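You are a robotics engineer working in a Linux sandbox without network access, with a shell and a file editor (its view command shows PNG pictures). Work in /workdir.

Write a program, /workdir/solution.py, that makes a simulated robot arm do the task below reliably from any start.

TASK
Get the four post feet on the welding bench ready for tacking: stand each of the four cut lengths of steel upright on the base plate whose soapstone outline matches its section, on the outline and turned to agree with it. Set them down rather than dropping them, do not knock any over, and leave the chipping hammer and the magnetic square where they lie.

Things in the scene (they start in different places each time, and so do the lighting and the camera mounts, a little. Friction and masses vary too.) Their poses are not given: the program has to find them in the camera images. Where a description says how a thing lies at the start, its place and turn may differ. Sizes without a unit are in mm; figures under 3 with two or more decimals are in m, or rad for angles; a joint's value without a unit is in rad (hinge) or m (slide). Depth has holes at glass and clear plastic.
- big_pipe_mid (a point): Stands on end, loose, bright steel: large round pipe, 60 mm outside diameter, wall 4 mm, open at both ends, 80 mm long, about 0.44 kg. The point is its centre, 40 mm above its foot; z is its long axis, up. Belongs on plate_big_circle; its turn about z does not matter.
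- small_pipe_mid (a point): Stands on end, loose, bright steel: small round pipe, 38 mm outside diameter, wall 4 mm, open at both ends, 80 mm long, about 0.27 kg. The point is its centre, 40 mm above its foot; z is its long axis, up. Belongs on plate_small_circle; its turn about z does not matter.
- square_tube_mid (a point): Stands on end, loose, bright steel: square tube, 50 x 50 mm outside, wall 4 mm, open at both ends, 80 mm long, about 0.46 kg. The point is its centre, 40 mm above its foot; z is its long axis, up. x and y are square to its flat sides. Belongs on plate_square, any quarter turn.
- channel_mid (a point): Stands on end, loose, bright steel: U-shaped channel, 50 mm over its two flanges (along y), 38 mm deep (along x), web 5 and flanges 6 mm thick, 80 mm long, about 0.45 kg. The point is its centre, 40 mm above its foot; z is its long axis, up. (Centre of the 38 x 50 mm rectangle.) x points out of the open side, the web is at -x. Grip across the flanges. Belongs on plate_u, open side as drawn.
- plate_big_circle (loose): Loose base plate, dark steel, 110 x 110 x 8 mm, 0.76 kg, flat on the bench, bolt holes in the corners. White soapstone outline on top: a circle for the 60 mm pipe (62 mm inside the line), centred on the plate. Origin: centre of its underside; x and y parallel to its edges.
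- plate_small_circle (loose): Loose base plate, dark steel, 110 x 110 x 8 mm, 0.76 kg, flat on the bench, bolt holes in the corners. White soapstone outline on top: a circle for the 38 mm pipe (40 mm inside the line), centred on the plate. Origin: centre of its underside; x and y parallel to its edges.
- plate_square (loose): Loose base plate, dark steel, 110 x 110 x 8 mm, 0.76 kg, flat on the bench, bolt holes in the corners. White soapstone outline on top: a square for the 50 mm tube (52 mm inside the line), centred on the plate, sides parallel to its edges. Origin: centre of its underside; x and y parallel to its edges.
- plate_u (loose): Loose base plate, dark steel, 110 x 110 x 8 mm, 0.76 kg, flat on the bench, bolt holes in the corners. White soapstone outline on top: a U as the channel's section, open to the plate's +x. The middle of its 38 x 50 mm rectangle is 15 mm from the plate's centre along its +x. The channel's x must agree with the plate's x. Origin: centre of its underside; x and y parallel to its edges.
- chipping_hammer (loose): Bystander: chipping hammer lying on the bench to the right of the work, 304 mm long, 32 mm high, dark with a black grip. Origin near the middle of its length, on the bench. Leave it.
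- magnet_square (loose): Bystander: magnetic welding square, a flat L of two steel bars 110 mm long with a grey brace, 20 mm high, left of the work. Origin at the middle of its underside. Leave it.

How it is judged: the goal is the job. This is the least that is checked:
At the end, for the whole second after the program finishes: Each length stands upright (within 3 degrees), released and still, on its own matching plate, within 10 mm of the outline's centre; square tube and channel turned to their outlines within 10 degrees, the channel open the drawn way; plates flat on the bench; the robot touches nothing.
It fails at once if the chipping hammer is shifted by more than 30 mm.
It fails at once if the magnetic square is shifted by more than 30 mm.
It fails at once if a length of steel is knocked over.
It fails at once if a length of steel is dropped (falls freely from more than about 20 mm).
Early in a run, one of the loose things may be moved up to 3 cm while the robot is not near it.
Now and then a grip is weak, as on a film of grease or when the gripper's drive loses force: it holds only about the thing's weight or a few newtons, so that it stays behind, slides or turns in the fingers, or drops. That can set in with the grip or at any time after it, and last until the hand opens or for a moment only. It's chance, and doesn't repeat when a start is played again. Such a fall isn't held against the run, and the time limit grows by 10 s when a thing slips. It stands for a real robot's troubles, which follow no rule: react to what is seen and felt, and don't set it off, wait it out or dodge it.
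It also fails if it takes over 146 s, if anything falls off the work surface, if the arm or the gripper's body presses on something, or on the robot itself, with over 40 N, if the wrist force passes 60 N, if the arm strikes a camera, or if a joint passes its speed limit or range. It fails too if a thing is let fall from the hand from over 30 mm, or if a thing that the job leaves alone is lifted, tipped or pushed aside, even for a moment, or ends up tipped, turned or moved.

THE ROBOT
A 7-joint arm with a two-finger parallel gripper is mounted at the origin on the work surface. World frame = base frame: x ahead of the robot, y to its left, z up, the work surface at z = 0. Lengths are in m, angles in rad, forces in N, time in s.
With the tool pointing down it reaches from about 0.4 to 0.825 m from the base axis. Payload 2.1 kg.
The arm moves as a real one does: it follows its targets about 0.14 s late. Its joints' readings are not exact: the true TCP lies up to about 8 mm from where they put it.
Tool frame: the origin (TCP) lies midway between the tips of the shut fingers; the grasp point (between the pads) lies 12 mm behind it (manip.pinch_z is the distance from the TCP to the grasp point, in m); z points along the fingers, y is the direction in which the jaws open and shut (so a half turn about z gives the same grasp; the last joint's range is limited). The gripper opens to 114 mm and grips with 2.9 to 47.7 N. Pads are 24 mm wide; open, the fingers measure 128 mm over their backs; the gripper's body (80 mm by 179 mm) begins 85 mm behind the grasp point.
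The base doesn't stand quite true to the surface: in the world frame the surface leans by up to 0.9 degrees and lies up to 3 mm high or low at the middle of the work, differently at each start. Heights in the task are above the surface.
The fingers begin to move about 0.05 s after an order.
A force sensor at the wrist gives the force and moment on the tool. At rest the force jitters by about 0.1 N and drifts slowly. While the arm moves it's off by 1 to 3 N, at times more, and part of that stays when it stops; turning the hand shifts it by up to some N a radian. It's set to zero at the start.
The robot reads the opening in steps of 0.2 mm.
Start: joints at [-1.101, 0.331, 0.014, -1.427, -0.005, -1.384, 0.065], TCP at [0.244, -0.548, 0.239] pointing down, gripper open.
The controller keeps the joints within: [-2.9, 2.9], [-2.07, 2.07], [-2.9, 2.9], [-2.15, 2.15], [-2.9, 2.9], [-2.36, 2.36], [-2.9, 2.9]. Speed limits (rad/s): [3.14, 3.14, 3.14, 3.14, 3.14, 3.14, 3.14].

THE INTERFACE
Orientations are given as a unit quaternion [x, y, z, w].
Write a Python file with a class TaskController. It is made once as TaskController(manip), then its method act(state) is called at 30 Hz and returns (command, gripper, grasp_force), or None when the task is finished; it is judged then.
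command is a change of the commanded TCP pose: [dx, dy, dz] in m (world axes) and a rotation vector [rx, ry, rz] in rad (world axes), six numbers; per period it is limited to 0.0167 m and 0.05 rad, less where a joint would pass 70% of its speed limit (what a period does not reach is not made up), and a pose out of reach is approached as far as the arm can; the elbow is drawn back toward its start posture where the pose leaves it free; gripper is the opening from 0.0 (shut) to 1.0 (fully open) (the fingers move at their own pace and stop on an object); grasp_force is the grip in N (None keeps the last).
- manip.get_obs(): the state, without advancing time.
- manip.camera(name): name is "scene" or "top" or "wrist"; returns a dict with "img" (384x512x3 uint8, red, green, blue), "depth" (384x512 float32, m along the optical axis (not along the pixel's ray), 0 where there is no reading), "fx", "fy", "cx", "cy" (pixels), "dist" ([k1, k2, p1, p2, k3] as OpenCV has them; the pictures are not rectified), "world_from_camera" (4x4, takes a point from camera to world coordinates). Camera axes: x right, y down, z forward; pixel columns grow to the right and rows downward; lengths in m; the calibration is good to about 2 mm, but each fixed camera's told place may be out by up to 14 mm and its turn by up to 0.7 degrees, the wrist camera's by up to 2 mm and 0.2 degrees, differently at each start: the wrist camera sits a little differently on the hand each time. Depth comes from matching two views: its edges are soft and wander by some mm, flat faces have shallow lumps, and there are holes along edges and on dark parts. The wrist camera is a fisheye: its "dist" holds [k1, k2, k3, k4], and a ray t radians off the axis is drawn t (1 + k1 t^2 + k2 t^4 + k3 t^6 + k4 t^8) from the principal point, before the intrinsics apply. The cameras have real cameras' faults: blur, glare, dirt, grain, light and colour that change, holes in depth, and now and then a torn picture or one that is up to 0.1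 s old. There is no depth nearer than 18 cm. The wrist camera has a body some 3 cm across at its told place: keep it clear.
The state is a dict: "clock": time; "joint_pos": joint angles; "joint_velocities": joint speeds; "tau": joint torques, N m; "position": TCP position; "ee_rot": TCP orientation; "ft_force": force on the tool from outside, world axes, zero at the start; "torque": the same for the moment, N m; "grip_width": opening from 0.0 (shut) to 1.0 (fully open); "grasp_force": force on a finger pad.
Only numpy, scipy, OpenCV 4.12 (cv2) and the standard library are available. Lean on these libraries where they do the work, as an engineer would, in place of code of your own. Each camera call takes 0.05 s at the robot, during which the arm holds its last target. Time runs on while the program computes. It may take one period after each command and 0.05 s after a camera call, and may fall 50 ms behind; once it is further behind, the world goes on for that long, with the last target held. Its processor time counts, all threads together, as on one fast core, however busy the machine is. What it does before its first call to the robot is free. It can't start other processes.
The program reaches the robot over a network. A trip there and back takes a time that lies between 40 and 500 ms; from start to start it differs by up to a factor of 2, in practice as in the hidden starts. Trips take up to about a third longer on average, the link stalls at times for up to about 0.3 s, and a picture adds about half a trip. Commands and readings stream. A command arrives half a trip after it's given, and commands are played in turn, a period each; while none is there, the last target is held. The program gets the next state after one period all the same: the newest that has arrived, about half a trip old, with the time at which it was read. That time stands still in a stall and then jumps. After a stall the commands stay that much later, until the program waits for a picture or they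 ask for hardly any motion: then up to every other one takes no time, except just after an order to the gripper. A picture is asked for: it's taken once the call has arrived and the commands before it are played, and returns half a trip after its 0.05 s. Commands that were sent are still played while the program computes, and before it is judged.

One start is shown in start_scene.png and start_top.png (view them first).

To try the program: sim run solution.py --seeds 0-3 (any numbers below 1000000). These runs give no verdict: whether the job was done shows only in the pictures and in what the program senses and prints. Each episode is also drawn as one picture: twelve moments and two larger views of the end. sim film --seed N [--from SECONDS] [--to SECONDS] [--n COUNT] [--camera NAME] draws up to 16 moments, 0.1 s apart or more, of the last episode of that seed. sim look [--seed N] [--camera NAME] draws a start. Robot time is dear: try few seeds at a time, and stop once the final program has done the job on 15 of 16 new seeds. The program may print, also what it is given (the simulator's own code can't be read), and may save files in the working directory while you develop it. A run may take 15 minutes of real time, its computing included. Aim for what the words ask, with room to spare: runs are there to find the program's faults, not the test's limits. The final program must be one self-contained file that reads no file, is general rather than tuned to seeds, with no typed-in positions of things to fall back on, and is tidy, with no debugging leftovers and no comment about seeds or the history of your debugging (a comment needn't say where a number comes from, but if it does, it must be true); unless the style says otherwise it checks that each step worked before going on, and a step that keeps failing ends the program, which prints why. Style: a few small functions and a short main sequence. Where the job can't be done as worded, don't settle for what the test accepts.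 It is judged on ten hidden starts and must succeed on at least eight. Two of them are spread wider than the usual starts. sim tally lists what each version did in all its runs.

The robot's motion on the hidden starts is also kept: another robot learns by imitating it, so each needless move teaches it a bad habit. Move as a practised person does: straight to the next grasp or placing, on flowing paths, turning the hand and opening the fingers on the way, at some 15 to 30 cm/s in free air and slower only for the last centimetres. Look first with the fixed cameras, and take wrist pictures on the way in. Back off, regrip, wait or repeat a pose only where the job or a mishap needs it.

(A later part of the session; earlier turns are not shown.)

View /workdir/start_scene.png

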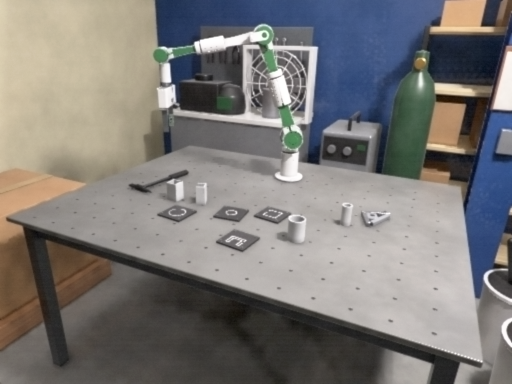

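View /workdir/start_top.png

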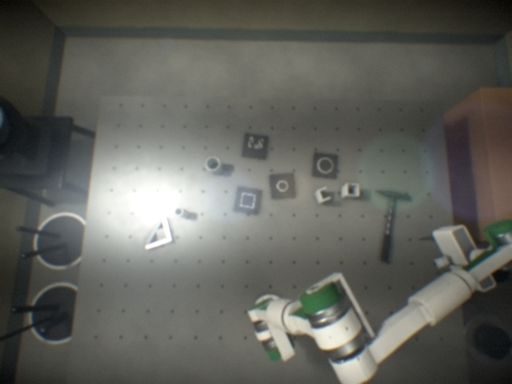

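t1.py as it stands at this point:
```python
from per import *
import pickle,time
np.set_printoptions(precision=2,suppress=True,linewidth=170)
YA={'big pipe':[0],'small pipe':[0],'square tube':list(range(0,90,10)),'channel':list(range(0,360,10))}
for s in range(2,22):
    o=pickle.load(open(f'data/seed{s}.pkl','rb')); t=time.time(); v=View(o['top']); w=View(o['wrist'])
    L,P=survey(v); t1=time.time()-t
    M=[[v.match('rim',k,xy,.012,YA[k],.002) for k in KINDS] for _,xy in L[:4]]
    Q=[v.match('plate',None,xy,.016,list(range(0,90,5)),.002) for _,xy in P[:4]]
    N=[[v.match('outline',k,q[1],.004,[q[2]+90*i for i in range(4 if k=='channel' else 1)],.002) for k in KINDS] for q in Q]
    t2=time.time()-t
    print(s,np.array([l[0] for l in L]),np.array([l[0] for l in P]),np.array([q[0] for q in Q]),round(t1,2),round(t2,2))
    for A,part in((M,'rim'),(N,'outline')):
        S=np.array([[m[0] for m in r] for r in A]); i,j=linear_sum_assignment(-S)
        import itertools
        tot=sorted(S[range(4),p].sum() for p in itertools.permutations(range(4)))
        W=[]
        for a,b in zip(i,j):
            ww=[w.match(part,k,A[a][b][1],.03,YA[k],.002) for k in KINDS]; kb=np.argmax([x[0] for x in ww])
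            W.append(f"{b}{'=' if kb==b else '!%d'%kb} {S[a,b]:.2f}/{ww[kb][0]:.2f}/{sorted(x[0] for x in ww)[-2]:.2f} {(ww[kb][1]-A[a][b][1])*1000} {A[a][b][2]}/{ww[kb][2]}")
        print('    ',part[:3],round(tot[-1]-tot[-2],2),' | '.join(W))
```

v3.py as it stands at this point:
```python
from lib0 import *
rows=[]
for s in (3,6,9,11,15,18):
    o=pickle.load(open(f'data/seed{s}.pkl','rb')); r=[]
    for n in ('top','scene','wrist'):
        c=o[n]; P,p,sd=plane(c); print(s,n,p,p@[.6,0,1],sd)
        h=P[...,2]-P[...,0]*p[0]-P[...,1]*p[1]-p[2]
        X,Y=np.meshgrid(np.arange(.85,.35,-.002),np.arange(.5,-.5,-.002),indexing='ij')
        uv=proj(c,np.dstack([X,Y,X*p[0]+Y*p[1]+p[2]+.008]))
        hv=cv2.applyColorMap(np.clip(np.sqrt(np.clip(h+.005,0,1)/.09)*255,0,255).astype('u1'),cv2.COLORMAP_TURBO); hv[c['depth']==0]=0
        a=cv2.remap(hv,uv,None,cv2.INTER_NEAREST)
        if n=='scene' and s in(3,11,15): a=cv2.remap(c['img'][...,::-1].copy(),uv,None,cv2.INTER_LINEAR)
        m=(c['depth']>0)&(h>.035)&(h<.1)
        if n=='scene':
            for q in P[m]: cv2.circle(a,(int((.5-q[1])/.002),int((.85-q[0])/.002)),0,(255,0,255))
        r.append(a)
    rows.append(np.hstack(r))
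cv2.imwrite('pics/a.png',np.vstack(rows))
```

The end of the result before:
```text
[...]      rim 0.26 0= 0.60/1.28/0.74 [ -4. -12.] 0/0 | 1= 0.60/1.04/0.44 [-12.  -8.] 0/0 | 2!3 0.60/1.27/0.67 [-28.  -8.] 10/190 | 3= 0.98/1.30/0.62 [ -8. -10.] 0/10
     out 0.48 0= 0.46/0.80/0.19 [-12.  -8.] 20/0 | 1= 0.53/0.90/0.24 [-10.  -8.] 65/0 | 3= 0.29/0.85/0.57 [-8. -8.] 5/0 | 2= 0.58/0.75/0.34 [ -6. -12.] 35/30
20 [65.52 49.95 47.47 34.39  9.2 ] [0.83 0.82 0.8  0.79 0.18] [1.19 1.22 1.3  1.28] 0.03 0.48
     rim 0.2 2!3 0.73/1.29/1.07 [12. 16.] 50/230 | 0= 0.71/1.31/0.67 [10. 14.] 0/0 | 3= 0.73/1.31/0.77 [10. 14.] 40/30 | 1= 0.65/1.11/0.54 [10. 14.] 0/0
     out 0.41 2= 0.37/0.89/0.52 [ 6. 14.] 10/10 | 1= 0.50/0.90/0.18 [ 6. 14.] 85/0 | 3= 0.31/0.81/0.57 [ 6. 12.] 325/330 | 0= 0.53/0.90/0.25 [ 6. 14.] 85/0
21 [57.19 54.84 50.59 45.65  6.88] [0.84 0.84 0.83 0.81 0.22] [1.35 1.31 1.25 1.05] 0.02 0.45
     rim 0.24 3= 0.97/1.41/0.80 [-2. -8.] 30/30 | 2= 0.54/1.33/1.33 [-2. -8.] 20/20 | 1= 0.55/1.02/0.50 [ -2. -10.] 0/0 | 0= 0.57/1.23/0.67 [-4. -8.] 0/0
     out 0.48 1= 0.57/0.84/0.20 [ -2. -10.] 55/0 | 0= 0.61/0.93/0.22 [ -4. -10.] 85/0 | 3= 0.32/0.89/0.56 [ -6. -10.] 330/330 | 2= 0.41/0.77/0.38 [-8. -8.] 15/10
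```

```bash
cd /workdir; cat > solution.py <<'E'
"""Stand four cut lengths of steel on the base plates whose outlines match them.

The top camera gives the layout. Wrist pictures, taken above each length and each plate, give
the last millimetres. Things are placed in the frame of the bench, fitted anew to every picture.
"""
from dataclasses import dataclass, field
from functools import lru_cache
from itertools import permutations

import cv2
import numpy as np
from scipy import fft
from scipy.optimize import linear_sum_assignment
from scipy.spatial.transform import Rotation

cv2.setNumThreads(1)

KINDS = BIG_PIPE, SMALL_PIPE, TUBE, CHANNEL = "big pipe", "small pipe", "square tube", "channel"
WIDTH = {BIG_PIPE: 0.060, SMALL_PIPE: 0.038, TUBE: 0.050, CHANNEL: 0.050}
RADIUS = {BIG_PIPE: 0.030, SMALL_PIPE: 0.019, TUBE: 0.035, CHANNEL: 0.031}
TURNS = {BIG_PIPE: (0,), SMALL_PIPE: (0,), TUBE: tuple(range(0, 90, 10)),
         CHANNEL: tuple(range(0, 360, 10))}           # degrees, as far as the turns look different
LENGTH, WALL = 0.080, 0.004
PLATE_SIDE, PLATE_TOP, U_OFFSET = 0.110, 0.008, 0.015
CHANNEL_BALANCE = 0.005                               # its weight lies this far toward the web
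REACHABLE = np.array([[0.25, -0.56], [0.92, 0.56]])   # corners of the area that is searched

PERIOD = 1 / 30
FULL_OPENING, GRIP_FORCE = 0.114, 30.0
FINGER_GAP = 0.012        # between each open finger and the length
BITE = 0.030              # how far the fingertips reach down a length
HOVER = 0.150             # height of the fingertips for travel and for pictures
LOW_CARRY, HIGH_CARRY = 0.050, 0.115                  # height of a carried length's foot
WRIST_RANGE = 2.6         # turn of the hand either way from pointing away from the base
FAST, SLOW, CREEP = 0.28, 0.16, 0.010                 # m/s
TURN_RATE, RAMP = 1.2, 0.45                           # rad/s; s to gain or lose speed
TOLERANCE, TURN_TOLERANCE = 0.005, np.radians(5)
TRIES = 5


class Mishap(Exception):
    """A step did not work; the length is looked for and taken again."""


def heading(yaw):
    return np.array([np.cos(yaw), np.sin(yaw)])


def turned(xy, yaw):
    c, s = heading(yaw)
    return np.asarray(xy) @ np.array([[c, s], [-s, c]])


def wrap(angle, period=2 * np.pi):
    return (angle + period / 2) % period - period / 2


# ---------------------------------------------------------------------------------- shapes

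def grid(radius, step):
    n = round(radius / step)
    return np.mgrid[-n:n + 1, -n:n + 1] * step


def gradient(picture, step):
    picture = picture.astype(np.float32)
    return np.array([cv2.Sobel(picture, -1, 0, 1), cv2.Sobel(picture, -1, 1, 0)]) / (8 * step)


def section_distance(kind, x, y):
    """Signed distance from the outside of a section."""
    if kind == TUBE:
        return np.maximum(abs(x), abs(y)) - WIDTH[kind] / 2
    if kind == CHANNEL:
        slot = np.maximum(-0.014 - x, abs(y) - 0.019)
        return np.maximum.reduce([abs(x) - 0.019, abs(y) - 0.025, -slot])
    return np.hypot(x, y) - WIDTH[kind] / 2


def draw_edges(part, kind, degrees, step):
    """Edges of brightness and of height of a "rim", an "outline" or a "plate", seen from above."""
    radius = {"rim": 0.040, "outline": 0.050, "plate": 0.082}[part]
    x, y = turned(grid(radius, step).T, -np.radians(degrees)).T
    if part == "rim":
        distance = section_distance(kind, x, y)
        if kind != CHANNEL:
            distance = np.maximum(distance, -distance - WALL)
    elif part == "outline":
        distance = abs(section_distance(kind, x - U_OFFSET * (kind == CHANNEL), y) - 0.0025) - 0.0015
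    else:
        distance = np.maximum(abs(x), abs(y)) - PLATE_SIDE / 2
    edges = gradient(np.clip(0.5 - distance / step, 0, 1), step)
    bright, high = {"rim": (1, 1), "outline": (1, 0), "plate": (-1, 1)}[part]
    return np.concatenate([bright * edges, high * edges]) / np.hypot(*edges).sum()


@lru_cache(maxsize=512)
def template(part, kind, degrees, step, cells):
    """Spectrum for sliding a drawing by `cells` either way, and the picture's size for that."""
    edges = draw_edges(part, kind, degrees, step).astype(np.float32)
    size = edges.shape[1] + 2 * cells
    return fft.rfft2(edges, [fft.next_fast_len(size, True)] * 2).conj(), size


# ---------------------------------------------------------------------------------- pictures

@lru_cache(maxsize=None)
def pixel_rays(shape, fx, fy, cx, cy, dist):
    pixels = np.dstack(np.indices(shape, float)[::-1]).reshape(-1, 1, 2)
    lens = cv2.fisheye if len(dist) == 4 else cv2
    rays = lens.undistortPoints(pixels, np.array([[fx, 0, cx], [0, fy, cy], [0, 0, 1]]), np.array(dist))
    return np.dstack([rays.reshape(*shape, 2), np.ones(shape)]).astype(np.float32)


def in_reach(points):
    return ((points[..., :2] > REACHABLE[0]) & (points[..., :2] < REACHABLE[1])).all(-1)


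def fit_bench(points):
    """World-from-bench transform: z = 0 is the surface, x and y stay those of the world."""
    points = points[in_reach(points) & (abs(points[:, 2]) < 0.04)].astype(float)
    if len(points) < 200:
        raise Mishap("the bench is not in the picture")
    terms, keep = np.c_[points[:, :2], np.ones(len(points))], slice(None)
    for band in (0.010, 0.005, 0.004, 0.003, 0.003, 0.003):
        plane = np.linalg.lstsq(terms[keep], points[keep, 2], rcond=None)[0]
        keep = abs(points[:, 2] - terms @ plane) < band
    frame = np.eye(4)
    frame[:3, :3] = Rotation.from_rotvec([plane[1], -plane[0], 0]).as_matrix()
    frame[2, 3] = plane[2]
    return frame


@dataclass
class Fit:
    score: float          # up to 1 from brightness plus up to 1 from height
    xy: np.ndarray
    yaw: float
    height: float


class View:
    """One picture, with its points and its camera in the frame of the bench."""

    def __init__(self, shot):
        depth = shot["depth"]
        self.lens = shot["fx"], shot["fy"], shot["cx"], shot["cy"], tuple(shot["dist"])
        local = pixel_rays(depth.shape, *self.lens) * depth[..., None]
        sample = cv2.transform(local[::4, ::4], shot["world_from_camera"][:3])
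        self.bench = fit_bench(sample[depth[::4, ::4] > 0])
        self.camera = np.linalg.inv(self.bench) @ shot["world_from_camera"]
        self.points = cv2.transform(local, self.camera[:3])
        self.points[depth == 0] = 0
        height = self.points[..., 2].copy()
        self.height = np.where(depth > 0, height, cv2.medianBlur(height, 3))
        self.known = cv2.medianBlur((depth > 0).astype(np.uint8), 3)
        self.grey = np.log(cv2.cvtColor(shot["img"], cv2.COLOR_RGB2GRAY).astype(np.float32) + 10)

    def project(self, points):
        fx, fy, cx, cy, dist = self.lens
        x, y, z = np.moveaxis((points - self.camera[:3, 3]) @ self.camera[:3, :3], -1, 0)
        r = np.hypot(x, y) + 1e-9
        t, k = (np.arctan2(r, z), dist) if len(dist) == 4 else (r / z, dist[:2])
        scale = t * np.polyval([*k[::-1], 1], t * t) / r
        return np.stack([fx * scale * x + cx, fy * scale * y + cy], -1).astype(np.float32)

    def from_above(self, centre, radius, step, height):
        """Brightness, height and has-depth over a square of the level plane at `height`."""
        x, y = grid(radius, step)
        pixels = self.project(np.dstack([x + centre[0], y + centre[1], np.full_like(x, height)]))
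        return (cv2.remap(self.grey, pixels, None, cv2.INTER_LINEAR, borderMode=cv2.BORDER_REPLICATE),
                cv2.remap(self.height, pixels, None, cv2.INTER_LINEAR),
                cv2.remap(self.known, pixels, None, cv2.INTER_NEAREST))

    def edges(self, centre, radius, step, height):
        """Directions of the edges on that square; faint edges count less, glaring ones no more."""
        grey, high, known = self.from_above(centre, radius, step, height)
        bright = gradient(grey, step)
        rise = gradient(np.clip(high, height - 0.04, height + 0.002), step) / min(height, 0.04)
        if height <= PLATE_TOP:
            rise *= cv2.erode(known & (high < 0.02), None)
        return np.concatenate([bright / np.hypot(np.hypot(*bright), 30),
                               rise / np.hypot(np.hypot(*rise), 100)]).astype(np.float32)

    def match(self, part, turns, centre, height, reach, step=0.002):
        """Best Fit within `reach` of `centre` for each kind in {kind: turns in degrees}."""
        cells, fits, picture = round(reach / step), {}, None
        for kind, degrees in turns.items():
            spectra, sizes = zip(*(template(part, kind, d, step, cells) for d in degrees))
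            shape = [spectra[0].shape[1]] * 2
            if picture is None:
                picture = fft.rfft2(self.edges(centre, sizes[0] // 2 * step, step, height), shape)
            scores = fft.irfft2(np.array([(s * picture).sum(0) for s in spectra]), shape)
            scores = scores[:, :2 * cells + 1, :2 * cells + 1]
            k, *cell = np.unravel_index(scores.argmax(), scores.shape)
            fits[kind] = Fit(float(scores.max()), centre + (np.array(cell) - cells) * step,
                             np.radians(degrees[k]), height)
        return fits

    def refine(self, part, kind, fit):
        middle = round(np.degrees(fit.yaw))
        turns = (0,) if kind in (BIG_PIPE, SMALL_PIPE) else range(middle - 6, middle + 7, 2)
        return self.match(part, {kind: turns}, fit.xy, fit.height, 0.003, 0.001)[kind]


# ---------------------------------------------------------------------------------- finding things

MAP_STEP, MAP_RADIUS = 0.004, 0.56
MAP_XY = np.dstack(grid(MAP_RADIUS, MAP_STEP)) + REACHABLE.mean(0)
MAP_AREA = in_reach(MAP_XY)
PLATE_TURNS = {None: tuple(range(0, 90, 5))}
RIM_WEIGHT = {BIG_PIPE: 1.0, SMALL_PIPE: 0.8, TUBE: 1.0, CHANNEL: 0.82}   # longer rims explain more


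def blobs(picture, radius, least):
    """Centres of up to four discs over which a map of the bench averages more than `least`."""
    disc = (np.hypot(*grid(radius, MAP_STEP)) < radius).astype(np.float32)
    mean = cv2.filter2D(picture.astype(np.float32), -1, cv2.GaussianBlur(disc, (5, 5), 0) / disc.sum())
    mean *= MAP_AREA
    for _ in KINDS:
        _, best, _, (column, row) = cv2.minMaxLoc(mean)
        if best < least:
            return
        yield MAP_XY[row, column]
        cv2.circle(mean, (column, row), round(1.8 * radius / MAP_STEP), 0, -1)


def bench_points(view, lowest):
    """Points of things on the bench that reach above `lowest`, without those of the arm."""
    arm = cv2.dilate((view.height > 0.12).astype(np.uint8), None, iterations=6)
    points = view.points[(view.points[..., 2] > lowest) & (arm == 0)]
    return points[in_reach(points)]


def find_lengths(view):
    """For each standing length in view, the fit of every kind's rim."""
    points = bench_points(view, 0.05)
    occupied = np.zeros(MAP_AREA.shape)
    occupied[tuple(np.round((points[:, :2] - MAP_XY[0, 0]) / MAP_STEP).astype(int).T)] = 1
    for xy in blobs(occupied, 0.036, 0.05):
        near = points[np.hypot(*(points[:, :2] - xy).T) < 0.036]
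        top = float(np.percentile(near[:, 2], 92))
        if top > 0.072:
            yield view.match("rim", TURNS, xy, max(top, LENGTH), 0.020)


def fit_plate(view, xy):
    """The fit of the plate's edges near `xy`, and of every kind's outline on it."""
    plate = view.match("plate", PLATE_TURNS, xy, PLATE_TOP, 0.056)[None]
    degrees = round(np.degrees(plate.yaw) / 5) * 5
    turns = {kind: range(degrees, 360 if kind == CHANNEL else 90, 90) for kind in KINDS}
    return plate, view.match("outline", turns, plate.xy, PLATE_TOP, 0.004)


@dataclass(eq=False)
class Thing:
    """A length or a plate, with the evidence so far for its kind and, for the U, its open side."""
    xy: np.ndarray
    yaw: float = 0.0
    top: float = LENGTH
    evidence: np.ndarray = field(default_factory=lambda: np.zeros(len(KINDS)))
    yaws: dict = field(default_factory=dict)
    seen_close: bool = False

    def note(self, fits, weights):
        self.evidence += np.array([fits[kind].score for kind in KINDS]) * weights
        self.yaws = {kind: fit.yaw for kind, fit in fits.items()}


def by_kind(things):
    """Name the things so that each kind occurs once."""
    _, order = linear_sum_assignment(-np.array([thing.evidence for thing in things]).T)
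    return {kind: things[i] for kind, i in zip(KINDS, order)}
E
cat > t2.py <<'E'
from solution import *
import pickle,time,itertools
np.set_printoptions(precision=2,suppress=True,linewidth=170)
RW=np.array([RIM_WEIGHT[k] for k in KINDS])
def margin(S):
    tot=sorted(S[range(4),p].sum() for p in itertools.permutations(range(4))); return round(tot[-1]-tot[-2],2)
for s in range(2,22):
    o=pickle.load(open(f'data/seed{s}.pkl','rb')); t=time.time(); v=View(o['top'])
    L=list(find_lengths(v)); 
    _,high,_=v.from_above(REACHABLE.mean(0),MAP_RADIUS,MAP_STEP,PLATE_TOP)
    P=[fit_plate(v,xy) for xy in blobs(1-np.minimum(abs(cv2.medianBlur(high,3)/PLATE_TOP-1),1.5),.056,.45)]
    t1=time.time()-t
    S=np.array([[f[k].score for k in KINDS] for f in L]);N=np.array([[f[1][k].score for k in KINDS] for f in P])
    t=time.time();w=View(o['wrist']);t2=time.time()-t; W=list(find_lengths(w));t3=time.time()-t; Q=[fit_plate(w,p[0].xy) for p in P];t4=time.time()-t
    print(s,len(L),len(P),margin(S) if len(L)==4 else '',margin(S*RW) if len(L)==4 else '',margin(N),np.array([f[TUBE].height*1e3 for f in L]),np.array([t1,t2,t3,t4]))
    print('   ',[ (round(f[TUBE].height*1e3,1),*np.sort(np.array([f[k].score for k in KINDS])*RW)[[-1,-2]].round(2).tolist()) for f in W])
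    r=[]
    for p,ou in Q:
        k=max(ou,key=lambda k:ou[k].score); a=w.refine('plate',None,p); b=w.refine('outline',k,ou[k]); r.append(f"{p.score:.2f} {ou[k].score:.2f} {(a.xy-b.xy)*1e3} {np.degrees(wrap(a.yaw-b.yaw,np.pi/2)) if 'pipe' not in k else 0:.0f}")
    print('   ',' | '.join(r))
E
OMP_NUM_THREADS=1 python3 t2.py
```

```text
2 0 4   0.51 [] [0.08 0.02 0.04 0.06]
    [(80.0, 1.33, 1.02), (80.0, 1.04, 0.45), (80.1, 1.11, 0.74), (80.6, 1.14, 0.42)]
    1.12 0.91 [-1. -2.] 0 | 1.17 0.83 [ 1. -2.] -2 | 1.34 0.95 [ 1. -1.] 0 | 1.46 0.88 [0. 3.] 2
3 0 4   0.37 [] [0.04 0.   0.01 0.03]
    [(80.0, 1.26, 0.63), (80.0, 1.02, 0.95), (80.1, 1.1, 0.81), (80.0, 1.05, 0.4)]
    1.17 0.91 [-1. -1.] 0 | 1.41 0.53 [ 0. -5.] -2 | 1.35 0.85 [1. 2.] 0 | 1.38 0.86 [0. 5.] 0
4 1 4   0.42 [80.] [0.04 0.   0.02 0.04]
    [(80.0, 1.07, 1.02), (80.0, 1.34, 0.48), (80.0, 1.04, 0.42), (80.0, 0.86, 0.59)]
    1.43 0.87 [ 1. -2.] 0 | 1.31 0.89 [1. 3.] 0 | 1.21 0.80 [2. 1.] 0 | 1.38 0.90 [-1. -1.] 0
5 0 4   0.54 [] [0.04 0.   0.02 0.04]
    [(80.0, 0.83, 0.51), (80.0, 1.27, 1.05), (80.2, 1.05, 0.71), (80.0, 0.95, 0.41)]
    1.39 0.83 [ 0. -0.] 0 | 1.42 0.91 [-2.  2.] 0 | 1.02 0.88 [ 1. -2.] 0 | 1.31 0.90 [ 0. -4.] 0
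6 1 4   0.56 [80.] [0.04 0.   0.02 0.04]
    [(80.0, 1.18, 0.54), (80.0, 1.05, 0.94), (80.0, 1.18, 0.83), (80.0, 1.0, 0.4)]
    1.34 0.91 [ 1. -2.] -2 | 1.37 0.94 [-1.  0.] 0 | 1.30 0.67 [2. 5.] 0 | 1.26 0.86 [ 2. -1.] 0
7 0 4   0.5 [] [0.04 0.01 0.02 0.04]
    [(80.0, 1.2, 1.03), (80.0, 1.43, 0.49), (80.6, 1.16, 0.82), (80.0, 0.94, 0.42)]
    1.44 0.92 [-2.  1.] 0 | 1.30 0.94 [-1. -1.] 0 | 1.21 0.84 [ 1. -3.] 0 | 1.34 0.87 [0. 4.] 0
8 0 4   0.53 [] [0.04 0.01 0.02 0.04]
    [(80.0, 1.06, 0.96), (80.0, 1.05, 0.51), (80.4, 1.05, 0.74), (80.0, 0.99, 0.44)]
    1.42 0.85 [0. 1.] -2 | 1.34 0.88 [2. 0.] 0 | 1.33 0.90 [-1.  3.] 0 | 1.08 0.90 [ 2. -2.] 0
9 0 4   0.49 [] [0.04 0.   0.02 0.04]
    [(80.6, 1.42, 1.16), (80.2, 1.47, 0.49), (80.0, 0.77, 0.44), (80.0, 0.96, 0.43)]
    1.28 0.88 [ 0. -3.] 0 | 0.36 0.30 [ 2. -5.] 0 | 1.14 0.85 [ 0. -4.] 0 | 1.33 0.84 [0. 3.] 0
10 0 4   0.52 [] [0.04 0.01 0.02 0.04]
    [(80.0, 1.02, 0.89), (80.0, 1.09, 0.61), (80.0, 1.03, 0.72), (80.0, 0.86, 0.43)]
    1.35 0.87 [ 0. -2.] 0 | 1.22 0.84 [2. 1.] 0 | 1.49 0.92 [0. 0.] 0 | 0.84 0.74 [ 3. -2.] 0
11 1 4   0.23 [80.] [0.04 0.   0.02 0.04]
    [(80.0, 1.05, 0.94), (80.0, 1.08, 0.77), (80.4, 1.39, 0.56), (80.0, 0.69, 0.36)]
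    0.97 0.88 [4. 2.] 0 | 1.31 0.95 [-1. -1.] 0 | 1.09 0.83 [ 3. -2.] -2 | 1.28 0.84 [ 1. -3.] 0
12 0 4   0.32 [] [0.04 0.   0.02 0.04]
    [(80.0, 1.08, 0.51), (80.0, 1.06, 0.9), (80.0, 0.99, 0.42), (80.6, 1.35, 0.88)]
    1.43 0.83 [ 0. -4.] 0 | 0.64 0.17 [-2.  6.] 0 | 1.27 0.89 [ 1. -1.] 0 | 1.26 0.92 [0. 1.] 0
13 1 4   0.47 [80.] [0.04 0.   0.02 0.04]
    [(80.0, 1.36, 1.21), (80.0, 1.25, 0.55), (80.0, 0.85, 0.41), (80.0, 0.99, 0.71)]
    1.40 0.90 [-1. -3.] 0 | 1.54 0.89 [0. 1.] 0 | 1.45 0.85 [0. 3.] 0 | 1.13 0.91 [ 1. -1.] 0
14 0 4   0.34 [] [0.04 0.   0.02 0.04]
    [(80.0, 1.14, 0.52), (80.0, 1.15, 0.92), (80.0, 1.03, 0.66), (80.0, 0.98, 0.41)]
    1.46 0.83 [0. 1.] 0 | 1.45 0.84 [ 1. -4.] 0 | 1.26 0.89 [-2. -1.] 0 | 1.45 0.86 [0. 4.] 0
15 0 4   0.16 [] [0.04 0.   0.02 0.04]
    [(80.0, 1.12, 0.96), (80.3, 1.47, 0.51), (80.5, 1.12, 0.83), (80.0, 0.67, 0.4)]
    1.05 0.85 [2. 2.] 0 | 1.19 0.89 [0. 2.] 0 | 1.02 0.82 [0. 4.] 0 | 1.57 0.91 [ 0. -2.] 0
16 0 4   0.49 [] [0.04 0.01 0.02 0.04]
    [(80.0, 1.18, 0.57), (80.3, 1.39, 1.22), (80.0, 0.9, 0.57), (80.0, 0.75, 0.35)]
    1.38 0.88 [ 0. -4.] 0 | 1.39 0.95 [ 1. -2.] 0 | 1.10 0.67 [ 2. -5.] 0 | 1.04 0.75 [0. 4.] 0
17 1 4   0.48 [80.] [0.04 0.01 0.02 0.04]
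    [(80.0, 1.08, 0.89), (80.0, 0.81, 0.55), (80.0, 0.89, 0.41), (80.0, 0.79, 0.35)]
    1.48 0.89 [-1.  0.] 2 | 1.53 0.91 [1. 0.] 0 | 1.10 0.88 [ 1. -1.] 0 | 1.49 0.86 [ 0. -2.] 0
18 0 4   0.37 [] [0.04 0.   0.02 0.04]
    [(80.0, 1.04, 0.95), (80.0, 1.38, 0.54), (80.0, 1.09, 0.72), (80.0, 0.94, 0.42)]
    1.28 0.91 [1. 2.] 0 | 1.30 0.91 [ 2. -2.] 0 | 1.24 0.90 [1. 1.] 0 | 1.40 0.94 [2. 0.] 0
19 0 4   0.47 [] [0.04 0.   0.02 0.04]
    [(80.0, 1.25, 0.6), (80.3, 1.33, 1.09), (80.0, 0.86, 0.36), (80.4, 1.06, 0.65)]
    1.11 0.78 [0. 4.] 0 | 0.82 0.91 [2. 3.] 0 | 1.31 0.88 [0. 1.] 0 | 1.34 0.85 [ 0. -4.] 0
20 0 4   0.43 [] [0.04 0.01 0.02 0.04]
    [(80.0, 1.08, 1.07), (80.0, 1.39, 0.56), (80.0, 1.06, 0.79), (80.0, 0.89, 0.45)]
    1.44 0.84 [0. 0.] 0 | 1.45 0.92 [ 0. -2.] 0 | 1.41 0.88 [1. 4.] 0 | 1.31 0.91 [2. 2.] 0
21 0 4   0.48 [] [0.04 0.   0.02 0.04]
    [(80.0, 1.16, 0.86), (80.4, 1.42, 1.17), (80.0, 1.19, 0.58), (80.0, 0.79, 0.39)]
    1.36 0.83 [1. 4.] 0 | 1.33 0.91 [0. 2.] 0 | 1.34 0.92 [ 0. -1.] 0 | 1.42 0.85 [-1. -4.] -2
```

```bash
cd /workdir; python3 - <<'E'
s=open('solution.py').read()
s=s[:s.index('def find_lengths(view):')]
s+='''def find_lengths(view, lowest):
    """For each length whose top is seen above `lowest`, the fit of every kind's rim."""
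    points = bench_points(view, 0.05)
    occupied = np.zeros(MAP_AREA.shape)
    occupied[tuple(np.round((points[:, :2] - MAP_XY[0, 0]) / MAP_STEP).astype(int).T)] = 1
    for xy in blobs(occupied, 0.036, 0.05):
        near = points[np.hypot(*(points[:, :2] - xy).T) < 0.04]
        top = float(np.percentile(near[:, 2], 92))
        if top > lowest:
            yield view.match("rim", TURNS, xy, max(top, LENGTH), 0.020)


def find_plates(view):
    _, height, _ = view.from_above(REACHABLE.mean(0), MAP_RADIUS, MAP_STEP, PLATE_TOP)
    likeness = 1 - np.minimum(abs(cv2.medianBlur(height, 3) / PLATE_TOP - 1), 1.5)
    return [fit_plate(view, xy) for xy in blobs(likeness, 0.056, 0.35)]


def fit_plate(view, xy):
    """The fit of a plate's edges near `xy`, and that of every kind's outline on it."""
    edges = view.match("plate", PLATE_TURNS, xy, PLATE_TOP, 0.056)[None]
    degrees = round(np.degrees(edges.yaw))
    turns = {**TURNS, TUBE: [degrees], CHANNEL: range(degrees, 360, 90)}
    return edges, view.match("outline", turns, edges.xy, PLATE_TOP, 0.006)


def scores(fits):
    return np.array([fits[kind].score for kind in KINDS])


def assign(evidence):
    """For each kind, the row of evidence that is of it, given that each occurs once."""
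    return dict(zip(KINDS, linear_sum_assignment(-np.transpose(evidence))[1]))


class Layout:
    """Where the lengths and plates are, as {kind: Fit}, and which lengths have been set down."""

    def __init__(self, view):
        rims, plates = list(find_lengths(view, 0.05)), find_plates(view)
        if len(rims) < len(KINDS) or len(plates) < len(KINDS):
            raise Mishap(f"only {len(rims)} lengths and {len(plates)} plates can be seen")
        self.lengths = {kind: rims[i][kind]
                        for kind, i in assign([scores(fits) * RIM_WEIGHT for fits in rims]).items()}
        self.plates = {kind: plates[i][1][kind]
                       for kind, i in assign([scores(fits) for _, fits in plates]).items()}
        self.done = set()
        self.far = [*self.lengths.values(), *self.plates.values()]

    def update(self, view):
        """Take in what a wrist picture shows well. Returns the kinds of the lengths seen."""
        seen = set()
        for fits in find_lengths(view, 0.072):
            kind = KINDS[np.argmax(scores(fits) * RIM_WEIGHT)]
            if fits[kind].score > 0.85 and np.hypot(*(fits[kind].xy - self.lengths[kind].xy)) < 0.07:
                self.lengths[kind] = view.refine("rim", kind, fits[kind])
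                seen.add(kind)
        for kind in set(KINDS) - self.done:
            edges, outlines = fit_plate(view, self.plates[kind].xy)
            if outlines[kind].score > 0.7:
                self.plates[kind] = view.refine("outline", kind, outlines[kind])
        return seen

    def spot(self, kind):
        """Centre of the outline."""
        plate = self.plates[kind]
        return plate.xy + U_OFFSET * (kind == CHANNEL) * heading(plate.yaw)


# ---------------------------------------------------------------------------------- planning

def path_distance(point, start, end):
    along = end - start
    share = np.clip((point - start) @ along / (along @ along + 1e-9), 0, 1)
    return np.hypot(*(start + share * along - point))


def carry_height(start, end, others):
    clear = all(path_distance(xy, start, end) > RADIUS[kind] + 0.065 for kind, xy in others.items())
    return LOW_CARRY if clear else HIGH_CARRY


def hand_cost(kind, xy, yaws, others):
    """Penalty on hand turns that bring a finger near another length or the wrist near its stop."""
    cost = 10.0 * (abs(yaws - np.arctan2(xy[1], xy[0])) > WRIST_RANGE)
    for other, at in others.items():
        dx, dy = at - xy
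        across, along = dx * np.cos(yaws) + dy * np.sin(yaws), dy * np.cos(yaws) - dx * np.sin(yaws)
        back = WIDTH[kind] / 2 + FINGER_GAP + 0.015
        gap = np.hypot(np.maximum(abs(across) - 0.012, 0), np.maximum(abs(along) - back, 0)) - RADIUS[other]
        cost += np.maximum(1 - gap / 0.025, 0) ** 2 * 6
    return cost


def choose_yaws(layout, kind, others, now):
    """(cost, yaw to grip at, yaw to set down at): little turning and room for the fingers."""
    length, plate = layout.lengths[kind], layout.plates[kind]
    step = {TUBE: np.pi / 2, CHANNEL: np.pi}.get(kind)
    if step:
        grip, put = (wrap(fit.yaw) + step * np.arange(-4, 5) for fit in (length, plate))
    else:
        grip = put = now + np.radians(np.arange(-180, 181, 15))
    turn = put - grip[:, None]
    cost = (0.3 * (abs(grip - now)[:, None] + abs(turn))
            + 0.1 * abs(put - np.arctan2(plate.xy[1], plate.xy[0]))
            + hand_cost(kind, length.xy, grip, others)[:, None]
            + hand_cost(kind, layout.spot(kind), put, others))
    if kind == CHANNEL:
        cost[abs(wrap(turn - plate.yaw + length.yaw)) > 1] = np.inf
    i, j = np.unravel_index(cost.argmin(), cost.shape)
    return cost[i, j], grip[i], put[j]


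def neighbours(layout, kind, moved=()):
    return {k: layout.spot(k) if k in moved else layout.lengths[k].xy for k in KINDS if k != kind}


def next_kind(layout, xy, yaw):
    """The first length of the order with the least travel, lifting and crowding."""
    @lru_cache(maxsize=None)
    def step_cost(kind, moved):
        others = neighbours(layout, kind, moved)
        lift = carry_height(layout.lengths[kind].xy, layout.spot(kind), others)
        return choose_yaws(layout, kind, others, yaw)[0] + 10 * lift

    def cost(order):
        starts = [xy, *map(layout.spot, order)]
        return sum(3 * np.hypot(*(layout.lengths[kind].xy - starts[i])) + step_cost(kind, frozenset(order[:i]))
                   for i, kind in enumerate(order))

    return min(permutations(k for k in KINDS if k not in layout.done), key=cost)[0]


# ---------------------------------------------------------------------------------- the arm

DOWN = Rotation.from_euler("x", np.pi)


def progress(time, duration):
    """Share of a move done after `time`: speed rises and falls along half cosines."""
    ramp = min(RAMP, duration / 2)

    def run_up(t):
        t = np.clip(t, 0, None)
        return np.where(t < ramp, (t - ramp / np.pi * np.sin(np.pi * t / ramp)) / 2, t - ramp / 2)

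    return np.clip((run_up(time) - run_up(time - duration + ramp)) / (duration - ramp), 0, 1)


class Arm:
    """Motions as generators of commands. A pose is world x, y, z and the hand's yaw, pitch, roll."""

    def __init__(self, manip):
        self.manip = manip
        self.state = manip.get_obs()
        self.pose = np.r_[self.state["position"],
                          (Rotation.from_quat(self.state["ee_rot"]) * DOWN).as_euler("ZYX")]
        self.bench = np.eye(4)
        self.opening = FULL_OPENING

    @property
    def width(self):
        return self.state["grip_width"] * FULL_OPENING

    @property
    def place(self):
        """The commanded fingertip position in the frame of the bench."""
        return (self.pose[:3] - self.bench[:3, 3]) @ self.bench[:3, :3]

    def at(self, xy, height, yaw):
        """The pose that is square to the bench with the fingertips at this place."""
        angles = (Rotation.from_matrix(self.bench[:3, :3]) * Rotation.from_euler("z", yaw)).as_euler("ZYX")
        angles[0] = yaw + wrap(angles[0] - yaw)
        return np.r_[self.bench[:3] @ np.r_[xy, height, 1], angles]

    def above(self, height):
        return self.at(self.place[:2], height, self.pose[3])

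    def step(self, pose):
        turn = Rotation.from_euler("ZYX", pose[3:]) * Rotation.from_euler("ZYX", self.pose[3:]).inv()
        command = np.r_[pose[:3] - self.pose[:3], turn.as_rotvec()]
        self.pose = pose
        yield command, self.opening / FULL_OPENING, GRIP_FORCE

    def wait(self, seconds, until=lambda: False):
        for _ in range(round(seconds / PERIOD)):
            if until():
                return True
            yield from self.step(self.pose)
        return False

    def glide(self, *legs, watch=lambda: None):
        """Pass through poses on one rounded path.

        A leg is (pose, speed, seconds by which it starts before the one before has ended).
        """
        start, last, end, moves = self.pose, self.pose, 0.0, []
        for pose, speed, lead in legs:
            change = pose - last
            cruise = max(np.linalg.norm(change[:3]) / speed, np.linalg.norm(change[3:]) / TURN_RATE)
            duration = cruise + RAMP if cruise > RAMP else max(2 * np.sqrt(cruise * RAMP), PERIOD)
            begin = max(end - lead, moves[-1][1] if moves else 0)
            moves.append((change, begin, duration))
            last, end = pose, max(end, begin + duration)
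        times = np.arange(1, np.ceil(end / PERIOD) + 1) * PERIOD
        for pose in start + sum(np.outer(progress(times - t, d), change) for change, t, d in moves):
            watch()
            yield from self.step(pose)

    def look(self):
        """Take a wrist picture, and from now on measure heights from the bench as it shows there."""
        yield from self.wait(0.1)
        view = View(self.manip.camera("wrist"))
        self.bench = view.bench
        return view

    def resync(self):
        """At rest the readings say where the commands have brought the hand."""
        self.state = self.manip.get_obs()
        self.pose = np.r_[self.state["position"], self.pose[3:]]


# ---------------------------------------------------------------------------------- the job

def grip_point(kind, fit):
    return fit.xy - CHANNEL_BALANCE * (kind == CHANNEL) * heading(fit.yaw)


def survey(manip):
    for _ in range(TRIES - 1):
        try:
            return Layout(View(manip.camera("top")))
        except Mishap as mishap:
            print(f"looking again: {mishap}")
    return Layout(View(manip.camera("top")))


def approach(arm, layout, kind):
    """Go above a length and measure it."""
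    length = layout.lengths[kind]
    _, yaw, _ = choose_yaws(layout, kind, neighbours(layout, kind), arm.pose[3])
    target = arm.at(grip_point(kind, length), HOVER, yaw)
    rise = [(arm.above(HOVER), FAST, 0)] if arm.place[2] < HOVER - 0.02 else []
    moves = arm.glide(*rise, (target, FAST, RAMP))
    for command in moves:
        if arm.place[2] > 0.11:
            arm.opening = WIDTH[kind] + 2 * FINGER_GAP
        yield command
    view = yield from arm.look()
    if kind not in layout.update(view):
        raise Mishap(f"the {kind} is not where it was")
    arm.resync()


def grip(arm, layout, kind):
    """Come down around a length and close on it. Returns its Fit in the hand's level frame."""
    length = layout.lengths[kind]
    _, yaw, _ = choose_yaws(layout, kind, neighbours(layout, kind), arm.pose[3])
    xy = grip_point(kind, length)
    yield from arm.glide((arm.at(xy, length.height + 0.025, yaw), SLOW, 0),
                         (arm.at(xy, length.height - BITE, yaw), 0.12, RAMP))
    yield from arm.wait(0.1)
    arm.opening = 0
    closed = yield from arm.wait(2.0, lambda: arm.width < WIDTH[kind] + 0.003 and arm.state["grasp_force"] > 2)
    if not closed or arm.width < WIDTH[kind] - 0.004:
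        raise Mishap(f"the fingers closed to {arm.width * 1000:.0f} mm on the {kind}")
    return Fit(0, turned(length.xy - xy, -yaw), length.yaw - yaw, BITE)


def check_held(arm, kind):
    if arm.width < WIDTH[kind] - 0.006:
        raise Mishap(f"the {kind} slipped out of the fingers")


def over_spot(arm, layout, kind, held, foot, yaw):
    """The pose that has the held length over its outline with its foot at this height."""
    if kind in (TUBE, CHANNEL):
        yaw += wrap(layout.plates[kind].yaw - held.yaw - yaw, np.pi / 2 if kind == TUBE else 2 * np.pi)
    return arm.at(layout.spot(kind) - turned(held.xy, yaw), foot + LENGTH - held.height, yaw)


def carry(arm, layout, kind, held):
    others = neighbours(layout, kind)
    _, _, yaw = choose_yaws(layout, kind, others, arm.pose[3])
    foot = carry_height(layout.lengths[kind].xy, layout.spot(kind), others)
    legs = [(arm.above(foot + LENGTH - BITE), SLOW if foot == LOW_CARRY else FAST, 0),
            (over_spot(arm, layout, kind, held, foot, yaw), FAST, 0.25)]
    if foot > LOW_CARRY:
        legs.append((over_spot(arm, layout, kind, held, LOW_CARRY, yaw), SLOW, 0.3))
    yield from arm.glide(*legs, watch=lambda: check_held(arm, kind))


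def set_down(arm, layout, kind, held):
    view = yield from arm.look()
    edges, _ = fit_plate(view, layout.plates[kind].xy)
    edges = view.refine("plate", None, edges)
    plate = layout.plates[kind]
    print(kind, "plate", edges.score, (edges.xy - plate.xy) * 1000, np.degrees(wrap(edges.yaw - plate.yaw, np.pi / 2)))
    plate.xy, plate.yaw = edges.xy, plate.yaw + wrap(edges.yaw - plate.yaw, np.pi / 2)
    arm.resync()
    check_held(arm, kind)
    hanging = arm.state["ft_force"][2]
    yield from arm.glide((over_spot(arm, layout, kind, held, PLATE_TOP + 0.004, arm.pose[3]), 0.12, 0))
    for _ in range(40):
        if arm.state["ft_force"][2] > hanging + 4:
            break
        yield from arm.step(arm.pose - [0, 0, CREEP * PERIOD, 0, 0, 0])
    else:
        print("no touch")
    arm.opening = WIDTH[kind] + 2 * FINGER_GAP
    yield from arm.wait(2.0, lambda: arm.width > WIDTH[kind] + FINGER_GAP)
    view = yield from arm.look()
    layout.lengths[kind].xy = layout.spot(kind)
    layout.done.add(kind)


def job(arm):
    layout = survey(arm.manip)
    while len(layout.done) < len(KINDS):
        kind = next_kind(layout, arm.place[:2], arm.pose[3])
        yield from approach(arm, layout, kind)
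        held = yield from grip(arm, layout, kind)
        yield from carry(arm, layout, kind, held)
        yield from set_down(arm, layout, kind, held)
    yield from arm.glide((arm.above(HOVER), FAST, 0))
    yield from arm.look()


class TaskController:
    def __init__(self, manip):
        self.arm = Arm(manip)
        self.commands = job(self.arm)

    def act(self, state):
        self.arm.state = state
        try:
            return next(self.commands, None)
        except Mishap as mishap:
            print(f"giving up: {mishap}")
            return None
'''
s=s.replace("RIM_WEIGHT = {BIG_PIPE: 1.0, SMALL_PIPE: 0.8, TUBE: 1.0, CHANNEL: 0.82}   # longer rims explain more","RIM_WEIGHT = np.array([1.0, 0.8, 1.0, 0.82])   # by kind: a longer rim explains more of the picture")
open('solution.py','w').write(s)
E
cat > rec.py <<'E'

import pickle as _p, inspect as _i
class _M:
    def __init__(s,m,o): s.m=m; s.o=o; s.pinch_z=m.pinch_z
    def get_obs(s): return s.m.get_obs()
    def camera(s,n):
        c=s.m.camera(n); s.o.shots.append((n,s.o.phase(),c,s.m.get_obs(),len(s.o.log))); return c
_T=TaskController
class TaskController(_T):
    def __init__(s,m):
        s.shots=[]; s.log=[]; s.ph=''
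        _T.__init__(s,_M(m,s))
    def phase(s):
        import sys
        f=sys._getframe(); r=[]
        while f: r.append(f.f_code.co_name); f=f.f_back
        return '/'.join(x for x in r[::-1] if x in globals())
    def act(s,st):
        try: r=_T.act(s,st)
        except Exception:
            import traceback; print(traceback.format_exc()); r=None
        g=s.commands; n=[]
        while g is not None and hasattr(g,'gi_yieldfrom'): n.append(g.__name__); g=g.gi_yieldfrom
        s.log.append(('/'.join(n[1:]),st,s.arm.pose.copy(),s.arm.opening,s.arm.place))
        if r is None:
            k=int(s.shots[0][2]['img'].sum()%1000000); print('KEY',k)
            _p.dump((s.shots,s.log),open('data/r_%d.pkl'%k,'wb'))
        return r
E
cat > go.sh <<'E'
cat solution.py rec.py > dev.py
sim run dev.py --seeds $1 > out.txt; grep -v -e drawn -e printed: -e KEY out.txt
awk '/^seed .*:/ && !/drawn/{s=$2; sub(":","",s)} /KEY/{system("mv data/r_"$2".pkl data/run"s".pkl")}' out.txt
E
sh go.sh 2-4
```

```text
seed 2: ran (35.28 s, 0.25 s of it while the program computed)
  peaks (forces smoothed over 0.04 s; joint_speed as a share of its limit): {'wrist_N': 14.85, 'joint_speed': 0.22}
    channel plate 0.9237399697303772 [ 1. -1.] 0.0
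    square tube plate 0.9407108426094055 [1. 2.] -2.0000000000000027
    big pipe plate 1.0528281927108765 [ 1. -1.] -27.0
    small pipe plate 0.927745521068573 [1. 0.] 28.0
seed 3: ran (43.07 s, 0.15 s of it while the program computed)
  peaks (forces smoothed over 0.04 s; joint_speed as a share of its limit): {'wrist_N': 11.84, 'joint_speed': 0.47}
    small pipe plate 0.9655733704566956 [-1. -7.] 18.0
    square tube plate 0.8430955410003662 [4. 8.] 0.0
    big pipe plate 0.8652024865150452 [ 0. -5.] 18.0
    channel plate 0.8360233306884766 [-1. 13.] 2.0000000000000027
seed 4: ran (36.68 s, 0.17 s of it while the program computed)
  peaks (forces smoothed over 0.04 s; joint_speed as a share of its limit): {'wrist_N': 35.85, 'joint_speed': 0.33}
    big pipe plate 0.9399329423904419 [8. 9.] -3.000000000000017
    square tube plate 0.9915661811828613 [1. 0.] 0.0
    small pipe plate 1.0906866788864136 [13. -2.] -35.0
    channel plate 0.9140368700027466 [ 1. -3.] 1.9999999999999774
3 run
```

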